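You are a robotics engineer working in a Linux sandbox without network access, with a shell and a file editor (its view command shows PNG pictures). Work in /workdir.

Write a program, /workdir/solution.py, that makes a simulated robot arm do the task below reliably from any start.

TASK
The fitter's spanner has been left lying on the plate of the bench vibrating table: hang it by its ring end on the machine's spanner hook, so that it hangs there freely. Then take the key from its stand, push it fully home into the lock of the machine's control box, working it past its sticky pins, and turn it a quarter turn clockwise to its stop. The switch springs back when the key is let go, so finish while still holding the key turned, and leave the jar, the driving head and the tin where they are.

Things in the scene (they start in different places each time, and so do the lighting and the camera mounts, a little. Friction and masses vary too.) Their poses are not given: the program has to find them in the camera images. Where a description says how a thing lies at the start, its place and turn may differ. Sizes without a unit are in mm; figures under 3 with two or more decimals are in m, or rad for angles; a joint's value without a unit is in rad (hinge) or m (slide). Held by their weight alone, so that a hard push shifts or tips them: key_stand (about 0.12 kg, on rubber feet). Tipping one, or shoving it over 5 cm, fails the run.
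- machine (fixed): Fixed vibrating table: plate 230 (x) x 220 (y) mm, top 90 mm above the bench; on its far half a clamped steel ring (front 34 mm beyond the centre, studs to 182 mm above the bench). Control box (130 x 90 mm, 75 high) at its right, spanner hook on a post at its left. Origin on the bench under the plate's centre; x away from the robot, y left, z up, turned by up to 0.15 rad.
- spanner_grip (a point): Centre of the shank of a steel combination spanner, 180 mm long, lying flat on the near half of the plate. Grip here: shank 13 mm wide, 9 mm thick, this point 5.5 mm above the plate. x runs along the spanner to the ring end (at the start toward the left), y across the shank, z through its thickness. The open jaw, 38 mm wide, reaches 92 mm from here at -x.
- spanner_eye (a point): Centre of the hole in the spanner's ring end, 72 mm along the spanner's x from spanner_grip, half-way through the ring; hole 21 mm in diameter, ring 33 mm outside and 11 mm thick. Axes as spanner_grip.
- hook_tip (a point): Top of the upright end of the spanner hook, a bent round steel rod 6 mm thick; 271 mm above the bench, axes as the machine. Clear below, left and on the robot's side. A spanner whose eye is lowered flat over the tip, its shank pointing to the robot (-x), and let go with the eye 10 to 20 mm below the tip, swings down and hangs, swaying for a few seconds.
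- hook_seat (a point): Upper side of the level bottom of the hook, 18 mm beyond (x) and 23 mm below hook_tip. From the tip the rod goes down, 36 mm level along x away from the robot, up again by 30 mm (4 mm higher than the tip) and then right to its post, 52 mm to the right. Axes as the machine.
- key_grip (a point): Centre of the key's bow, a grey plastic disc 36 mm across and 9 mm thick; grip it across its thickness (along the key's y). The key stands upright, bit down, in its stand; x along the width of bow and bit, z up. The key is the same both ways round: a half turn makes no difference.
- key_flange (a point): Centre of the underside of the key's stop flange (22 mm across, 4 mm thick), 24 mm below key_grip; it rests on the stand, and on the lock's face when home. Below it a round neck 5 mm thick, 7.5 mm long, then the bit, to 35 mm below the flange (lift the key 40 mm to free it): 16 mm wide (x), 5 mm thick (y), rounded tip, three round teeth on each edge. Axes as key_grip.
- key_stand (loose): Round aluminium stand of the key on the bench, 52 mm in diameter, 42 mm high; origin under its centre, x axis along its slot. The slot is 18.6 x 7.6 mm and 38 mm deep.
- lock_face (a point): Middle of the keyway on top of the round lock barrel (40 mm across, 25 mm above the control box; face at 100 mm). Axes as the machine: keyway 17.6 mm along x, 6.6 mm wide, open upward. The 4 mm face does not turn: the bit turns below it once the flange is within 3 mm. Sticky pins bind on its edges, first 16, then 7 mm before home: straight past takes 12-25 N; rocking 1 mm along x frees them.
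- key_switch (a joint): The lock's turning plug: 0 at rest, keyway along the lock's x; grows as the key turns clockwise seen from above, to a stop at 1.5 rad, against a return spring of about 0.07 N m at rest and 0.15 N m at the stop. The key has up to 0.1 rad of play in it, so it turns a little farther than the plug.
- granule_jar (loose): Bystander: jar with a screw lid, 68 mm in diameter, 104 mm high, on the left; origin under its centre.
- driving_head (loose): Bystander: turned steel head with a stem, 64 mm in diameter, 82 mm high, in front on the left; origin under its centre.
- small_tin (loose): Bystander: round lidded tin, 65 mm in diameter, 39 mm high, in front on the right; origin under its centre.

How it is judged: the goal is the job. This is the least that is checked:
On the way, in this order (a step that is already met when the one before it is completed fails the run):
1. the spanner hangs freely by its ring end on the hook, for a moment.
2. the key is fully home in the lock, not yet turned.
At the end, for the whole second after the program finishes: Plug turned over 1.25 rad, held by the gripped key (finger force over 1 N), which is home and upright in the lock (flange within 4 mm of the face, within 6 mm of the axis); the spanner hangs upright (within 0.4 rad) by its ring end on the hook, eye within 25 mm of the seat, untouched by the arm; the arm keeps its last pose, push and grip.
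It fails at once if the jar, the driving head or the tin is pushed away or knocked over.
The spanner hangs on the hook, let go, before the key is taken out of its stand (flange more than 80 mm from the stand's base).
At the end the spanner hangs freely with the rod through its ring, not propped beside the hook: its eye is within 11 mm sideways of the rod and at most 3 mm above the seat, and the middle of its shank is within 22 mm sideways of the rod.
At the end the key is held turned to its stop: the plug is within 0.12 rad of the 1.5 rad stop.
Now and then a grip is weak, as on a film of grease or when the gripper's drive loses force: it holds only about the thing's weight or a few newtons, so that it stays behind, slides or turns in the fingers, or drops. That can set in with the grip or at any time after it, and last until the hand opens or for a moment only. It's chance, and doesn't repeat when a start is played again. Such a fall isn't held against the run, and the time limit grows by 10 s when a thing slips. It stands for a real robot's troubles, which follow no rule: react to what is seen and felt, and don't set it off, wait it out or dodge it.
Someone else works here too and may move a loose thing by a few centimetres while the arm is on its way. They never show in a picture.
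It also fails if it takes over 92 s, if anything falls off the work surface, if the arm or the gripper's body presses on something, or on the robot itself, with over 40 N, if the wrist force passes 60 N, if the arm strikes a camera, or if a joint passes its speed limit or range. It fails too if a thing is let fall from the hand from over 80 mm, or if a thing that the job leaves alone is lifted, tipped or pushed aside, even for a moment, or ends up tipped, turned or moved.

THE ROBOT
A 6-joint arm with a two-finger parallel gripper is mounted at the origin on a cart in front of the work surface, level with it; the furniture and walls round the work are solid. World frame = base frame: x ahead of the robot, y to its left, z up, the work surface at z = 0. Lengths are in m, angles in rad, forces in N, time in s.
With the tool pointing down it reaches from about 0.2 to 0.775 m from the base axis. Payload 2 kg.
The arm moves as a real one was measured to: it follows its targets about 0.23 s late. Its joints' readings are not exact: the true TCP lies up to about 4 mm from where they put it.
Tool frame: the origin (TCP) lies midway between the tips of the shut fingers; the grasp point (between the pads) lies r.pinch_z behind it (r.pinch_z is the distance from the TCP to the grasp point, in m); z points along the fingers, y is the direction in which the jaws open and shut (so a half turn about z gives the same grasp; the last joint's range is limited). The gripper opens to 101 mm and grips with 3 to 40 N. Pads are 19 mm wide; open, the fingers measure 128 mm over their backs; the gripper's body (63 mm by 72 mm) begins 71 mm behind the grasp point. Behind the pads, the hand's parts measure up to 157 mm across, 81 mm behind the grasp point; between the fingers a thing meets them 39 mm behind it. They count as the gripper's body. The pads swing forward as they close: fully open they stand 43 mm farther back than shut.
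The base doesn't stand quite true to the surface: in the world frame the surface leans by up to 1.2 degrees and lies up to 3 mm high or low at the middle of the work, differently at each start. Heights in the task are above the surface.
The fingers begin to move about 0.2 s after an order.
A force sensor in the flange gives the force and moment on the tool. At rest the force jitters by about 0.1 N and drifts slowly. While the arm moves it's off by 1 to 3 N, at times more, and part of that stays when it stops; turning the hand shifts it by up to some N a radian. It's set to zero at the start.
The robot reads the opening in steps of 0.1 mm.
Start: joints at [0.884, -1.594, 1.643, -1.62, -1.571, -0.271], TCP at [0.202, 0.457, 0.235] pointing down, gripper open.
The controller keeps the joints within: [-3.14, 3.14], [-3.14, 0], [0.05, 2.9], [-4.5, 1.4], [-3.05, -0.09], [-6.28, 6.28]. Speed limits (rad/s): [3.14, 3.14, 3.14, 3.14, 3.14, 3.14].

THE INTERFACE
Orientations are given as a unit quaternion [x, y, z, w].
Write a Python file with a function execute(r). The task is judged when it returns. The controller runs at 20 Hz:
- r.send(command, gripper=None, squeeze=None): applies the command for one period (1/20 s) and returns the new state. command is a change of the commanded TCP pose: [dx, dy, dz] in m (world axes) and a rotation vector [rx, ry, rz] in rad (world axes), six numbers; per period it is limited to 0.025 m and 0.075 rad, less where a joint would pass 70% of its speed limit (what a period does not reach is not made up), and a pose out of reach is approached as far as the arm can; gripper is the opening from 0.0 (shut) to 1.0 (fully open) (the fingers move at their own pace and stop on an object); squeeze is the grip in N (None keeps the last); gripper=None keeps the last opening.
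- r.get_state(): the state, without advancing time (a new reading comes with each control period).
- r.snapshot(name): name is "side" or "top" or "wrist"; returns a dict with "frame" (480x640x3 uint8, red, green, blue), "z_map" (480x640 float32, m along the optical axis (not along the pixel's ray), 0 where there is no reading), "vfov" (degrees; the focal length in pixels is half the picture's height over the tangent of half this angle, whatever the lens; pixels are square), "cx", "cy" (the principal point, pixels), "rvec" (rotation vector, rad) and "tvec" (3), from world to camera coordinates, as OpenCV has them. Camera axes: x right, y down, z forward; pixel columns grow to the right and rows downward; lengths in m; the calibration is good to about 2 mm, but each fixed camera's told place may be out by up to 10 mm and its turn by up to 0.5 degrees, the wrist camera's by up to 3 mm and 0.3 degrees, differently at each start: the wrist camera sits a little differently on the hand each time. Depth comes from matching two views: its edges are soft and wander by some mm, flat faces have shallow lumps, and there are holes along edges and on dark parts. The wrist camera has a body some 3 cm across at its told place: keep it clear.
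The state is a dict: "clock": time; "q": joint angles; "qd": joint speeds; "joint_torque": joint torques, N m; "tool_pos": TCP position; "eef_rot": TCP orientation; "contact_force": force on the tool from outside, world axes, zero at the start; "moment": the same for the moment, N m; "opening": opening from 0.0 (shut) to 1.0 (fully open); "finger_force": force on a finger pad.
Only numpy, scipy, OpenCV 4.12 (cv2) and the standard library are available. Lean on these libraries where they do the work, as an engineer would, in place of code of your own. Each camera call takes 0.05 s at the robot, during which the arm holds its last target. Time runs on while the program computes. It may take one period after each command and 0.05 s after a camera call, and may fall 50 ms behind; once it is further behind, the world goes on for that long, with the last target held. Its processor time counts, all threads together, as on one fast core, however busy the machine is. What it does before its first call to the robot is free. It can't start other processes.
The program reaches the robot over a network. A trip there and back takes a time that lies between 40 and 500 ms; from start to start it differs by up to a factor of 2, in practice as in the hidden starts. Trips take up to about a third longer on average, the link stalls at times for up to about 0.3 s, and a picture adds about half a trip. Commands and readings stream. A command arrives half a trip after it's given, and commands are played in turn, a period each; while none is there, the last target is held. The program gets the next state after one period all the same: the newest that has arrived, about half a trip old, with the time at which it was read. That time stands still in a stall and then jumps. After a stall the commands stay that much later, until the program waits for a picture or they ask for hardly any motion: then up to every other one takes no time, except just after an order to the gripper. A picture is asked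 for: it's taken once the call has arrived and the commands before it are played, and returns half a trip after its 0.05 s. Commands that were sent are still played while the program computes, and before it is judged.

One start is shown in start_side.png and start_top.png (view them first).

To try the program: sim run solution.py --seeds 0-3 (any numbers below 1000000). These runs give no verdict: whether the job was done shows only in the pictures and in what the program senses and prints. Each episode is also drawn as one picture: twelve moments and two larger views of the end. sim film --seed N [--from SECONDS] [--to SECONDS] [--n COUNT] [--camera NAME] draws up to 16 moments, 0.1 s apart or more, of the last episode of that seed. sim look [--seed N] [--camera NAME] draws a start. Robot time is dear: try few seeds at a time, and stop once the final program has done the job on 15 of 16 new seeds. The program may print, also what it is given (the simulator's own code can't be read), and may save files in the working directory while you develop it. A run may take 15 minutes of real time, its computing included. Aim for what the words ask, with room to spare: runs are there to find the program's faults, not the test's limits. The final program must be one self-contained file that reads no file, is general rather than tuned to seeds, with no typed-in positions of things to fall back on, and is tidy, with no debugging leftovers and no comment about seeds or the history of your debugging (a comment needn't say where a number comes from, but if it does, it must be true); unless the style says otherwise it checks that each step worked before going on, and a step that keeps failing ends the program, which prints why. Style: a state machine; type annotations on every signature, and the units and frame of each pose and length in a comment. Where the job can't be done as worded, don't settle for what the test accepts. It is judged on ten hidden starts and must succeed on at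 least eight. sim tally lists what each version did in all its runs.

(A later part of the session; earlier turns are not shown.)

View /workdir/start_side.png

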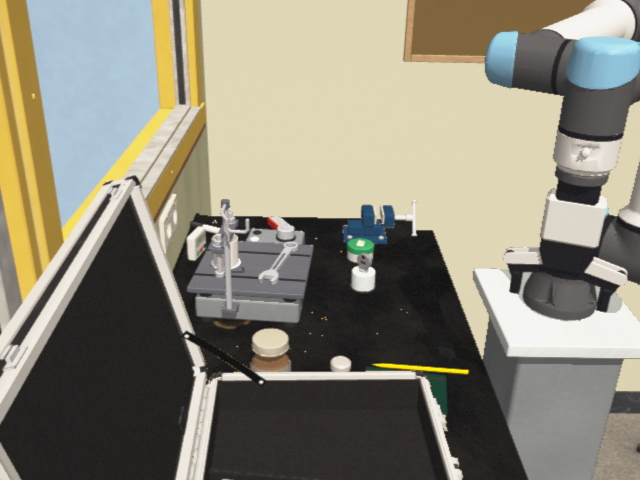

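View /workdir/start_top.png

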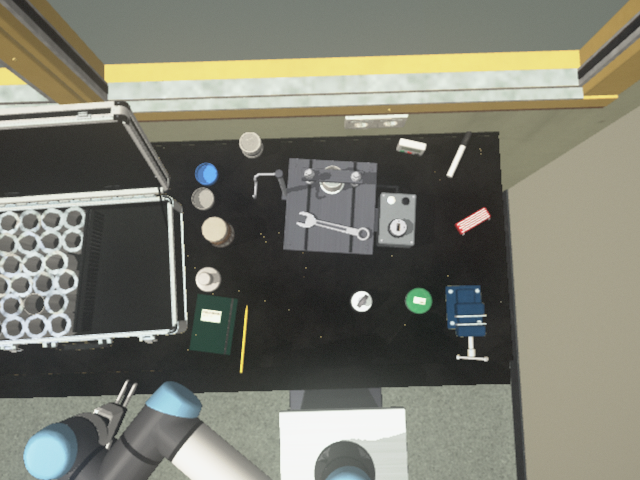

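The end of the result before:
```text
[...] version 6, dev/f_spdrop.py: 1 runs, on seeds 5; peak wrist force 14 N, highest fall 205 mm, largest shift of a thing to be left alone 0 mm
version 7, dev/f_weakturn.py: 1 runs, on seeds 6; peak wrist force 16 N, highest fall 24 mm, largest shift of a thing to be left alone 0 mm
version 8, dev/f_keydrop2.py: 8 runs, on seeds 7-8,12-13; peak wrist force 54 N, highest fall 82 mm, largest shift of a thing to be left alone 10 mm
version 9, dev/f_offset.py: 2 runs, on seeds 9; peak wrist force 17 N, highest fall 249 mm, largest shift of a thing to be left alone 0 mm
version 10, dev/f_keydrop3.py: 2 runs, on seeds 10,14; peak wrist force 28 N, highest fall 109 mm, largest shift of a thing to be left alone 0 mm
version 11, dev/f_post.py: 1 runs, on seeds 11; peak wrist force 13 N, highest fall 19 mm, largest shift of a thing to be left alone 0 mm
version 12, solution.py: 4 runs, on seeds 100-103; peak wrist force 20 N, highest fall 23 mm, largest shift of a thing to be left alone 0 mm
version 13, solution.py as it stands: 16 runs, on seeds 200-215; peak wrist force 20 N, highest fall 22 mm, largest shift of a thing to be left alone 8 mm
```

View /workdir/pics/part_24_210.png

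```bash
cd /workdir && sed -n 1100,1200p solution.py; wc -l solution.py; cat dev/wrap.py dev/ld.py; ls data | head -80; sim --help
```

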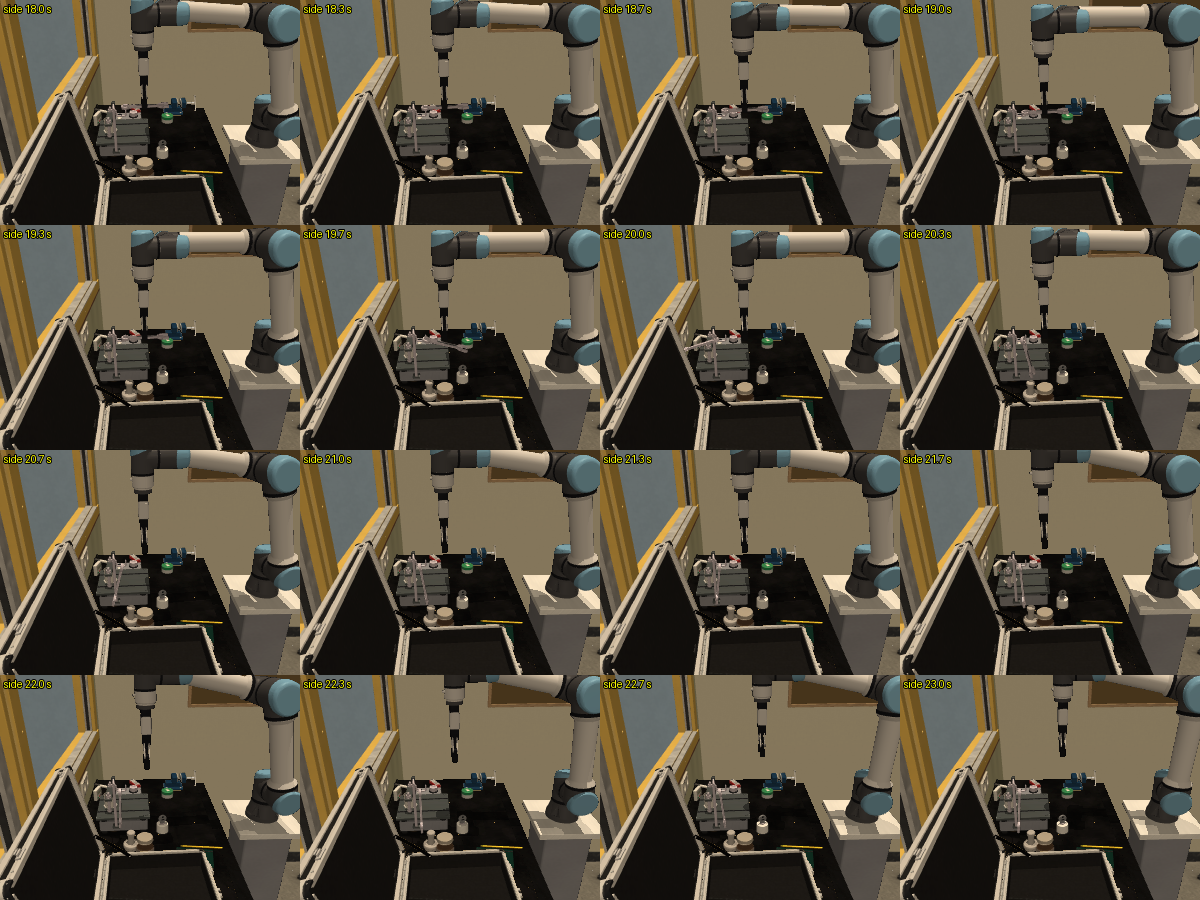

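```text
        height = self.flange_height(self.arm.target)  # m
        for time in np.arange(0.0, 14.0, PERIOD):
            if height < goal or self.arm.empty:
                break
            if not self.arm.stalled:
                force = self.arm.load[:3] @ self.keyway.axes  # N, lock frame
                allowed = min(8.0 + 2.5 * time, 28.0)  # N
                height -= 7 * MM * PERIOD * np.clip(1 - force[2] / allowed, -0.2, 1.0)
                side = force[:2] - np.clip(force[:2], -1.0, 1.0)
                self.keyway = self.keyway @ pose(*(side * 0.2 * MM * PERIOD))
            rock = ROCK_AMPLITUDE * np.clip((height - goal) / (4 * MM), 0, 1)  # m
            self.arm.step(self.key_at(height, x=rock * np.sin(2 * np.pi * time / ROCK_PERIOD)))
        self.arm.wait(0.5)
        return height < goal

    def regrip_key(self) -> Step:
        """Let go of the key where it stands in the lock, and grip it afresh from above."""
        self.arm.release(WIDE_OPENING if self.by_rim else NARROW_OPENING)
        above = self.lock @ pose(z=TIP_BELOW + BOW_RADIUS + 0.005) @ DOWN
        if self.arm.target.gap(above)[0] < 0.1:
            self.arm.move(self.at_least(self.arm.target, LOCK_TOP + 0.085))
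            self.arm.set_opening(NARROW_OPENING)
            self.arm.go(above)
        else:
            self.travel(above)
        key = find_key_in_lock(self.arm.look(), self.lock)
        if key is None:
            raise Setback("the key does not stand in the lock", Step.FIND_KEY)
        self.thing, self.keyway, self.by_rim = key, self.lock, False
        self.arm.go(key @ KEY_GRIP, CAREFUL)
        self.arm.tare()
        self.close_on(BOW_THICKNESS, 0.0, Step.REGRIP_KEY)
        return Step.PUSH_HOME

    def push_home(self) -> Step:
        """Work the key past the pins until its flange is both felt and seen on the lock's face."""
        self.lock = self.keyway
        arrived = self.rock_down(-1.3 * MM)  # the arm yields about this much at the face
        seated = self.arm.load[:3] @ self.up > 4.0 or self.arm.creep(-self.up * 3 * MM, 3 * MM, 3.0)
        before = self.held
        self.check_key(self.arm.look(), Step.REGRIP_KEY)
        if self.held.gap(before)[0] > 4 * MM or not self.arm.grips(BOW_THICKNESS):
            raise Setback("the key has slipped in the fingers", Step.REGRIP_KEY)
        if not seated or self.flange_height(self.arm.tool) > 1.5 * MM:
            raise Setback("the key is not home", Step.PUSH_HOME if arrived else Step.REGRIP_KEY)
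        return Step.TURN_KEY

    def turn_key(self) -> Step:
        """Turn about the key's axis, slowly at the end, until the moment tells of the stop."""
        axis = Pose((self.arm.target @ self.held).pos, self.lock.axes)
        start = axis.inverse() @ self.arm.target  # the tool in the frame `axis`
        self.arm.tare()

        def turned(angle: float) -> Pose:
            return axis @ pose(yaw=-angle) @ start

        angle, spring, stop = 0.0, 0.0, None  # rad commanded, N m, rad
        while stop is None and angle < 1.95 and self.arm.grips(BOW_THICKNESS):
            if not self.arm.stalled:
                angle += PERIOD * np.clip(min(0.1 + 4 * angle, 3 * (1.58 - angle)), 0.07, 0.8)
            self.arm.step(turned(angle))
            reached = self.arm.tool.gap(turned(0.0))[1]  # rad
            moment = self.arm.load[3:] @ self.up  # N m
            if reached < 1.4:
                spring += 0.3 * (moment - spring)
            if moment > (spring + 0.12 if reached > 1.4 else 0.45):
                stop = reached
        if stop is not None and stop > PLUG_STOP - 0.02:
            self.arm.move(turned(stop + 0.01))
            self.arm.wait(0.7)
            if self.arm.grips(BOW_THICKNESS) and self.arm.load[3:] @ self.up > spring + 0.05:
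                return Step.DONE
        self.arm.move(turned(0.0))
        self.arm.wait(0.4)
        raise Setback("the key was not held at its stop", Step.REGRIP_KEY)


def execute(r: Robot) -> None:
    Job(r).run()
1178 solution.py
import pickle, numpy as np, time
NS={'__name__':'sol'}
exec(compile(open('/workdir/solution.py').read(),'solution.py','exec'),NS)
np.set_printoptions(precision=2,suppress=True,linewidth=200)
class Proxy:
    def __init__(s,r): s.r=r; s.log=[]; s.shots=[]; s.tag=''; s.job=None; s.hook=None
    def send(s,c,gripper=None,squeeze=None):
        if s.hook: c,gripper,squeeze=s.hook(s,c,gripper,squeeze)
        st=s.r.send(c,gripper=gripper,squeeze=squeeze); s.log.append((s.tag,s.job.arm.target.pos,st)); return st
    def get_state(s): return s.r.get_state()
    def snapshot(s,n):
        w=s.r.snapshot(n); j=s.job
        d=dict(w,s=s.r.get_state(),tag=s.tag,name=n,shift=j.arm.camera_shift.copy())
        for k in ('machine','hook','lock','thing','held'):
            if hasattr(j,k): d[k]=(getattr(j,k).pos,getattr(j,k).axes)
        s.shots.append(d); return w
def run(r,hook=None):
    p=Proxy(r); p.hook=hook; job=NS['Job'](p); p.job=job; line=[]
    for st in NS['Step']:
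        n=st.name.lower()
        if hasattr(job,n):
            def w(f=getattr(job,n),n=n):
                p.tag=n; line.append('%s@%.0f'%(n,r.get_state()['clock'])); return f()
            setattr(job,n,w)
    try: job.run()
    finally:
        print(' '.join(line)); print('shift',job.arm.camera_shift*1000)
        name='%05d'%(int(p.shots[0]['tvec'][1]*1e7)%100000); print('log',name)
        pickle.dump(dict(log=p.log,shots=p.shots),open('/workdir/data/r%s.pkl'%name,'wb'))
def execute(r): run(r)
import sys,time,pickle; sys.path.insert(0,'.')
import solution as S
from solution import *
np.set_printoptions(precision=2,suppress=True,linewidth=200)
def load(n): return pickle.load(open('data/r%s.pkl'%n,'rb'))['shots']
def tool(w): return Pose(w['s']['tool_pos'],Rotation.from_quat(w['s']['eef_rot']).as_matrix())
def V(w):
    v=View(w); v.camera=v.camera.shifted(tool(w).axes@w['shift']); return v
def G(w,k): return Pose(*w[k])
def P(n,p): print(n,p and (p.pos*1000,p.angles()*100))
def verbose():
    fs=S.fit_shape
    def f2(p,s,f):
        o,q=fs(p,s,f); print('   fit',s.__name__,len(p),o.pos*1000,o.angles(),'q %.2f'%q); return o,q
    S.fit_shape=f2
c0.pkl
c1.pkl
e1.pkl
post.pkl
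r01134.pkl
r17952.pkl
r25296.pkl
r44804.pkl
r66737.pkl
r66931.pkl
r70397.pkl
r77366.pkl
r85237.pkl
r93051.pkl
r93254.pkl
r95607.pkl
usage: sim [-h] {run,look,film,tally} ...

positional arguments:
  {run,look,film,tally}

options:
  -h, --help            show this help message and exit
```

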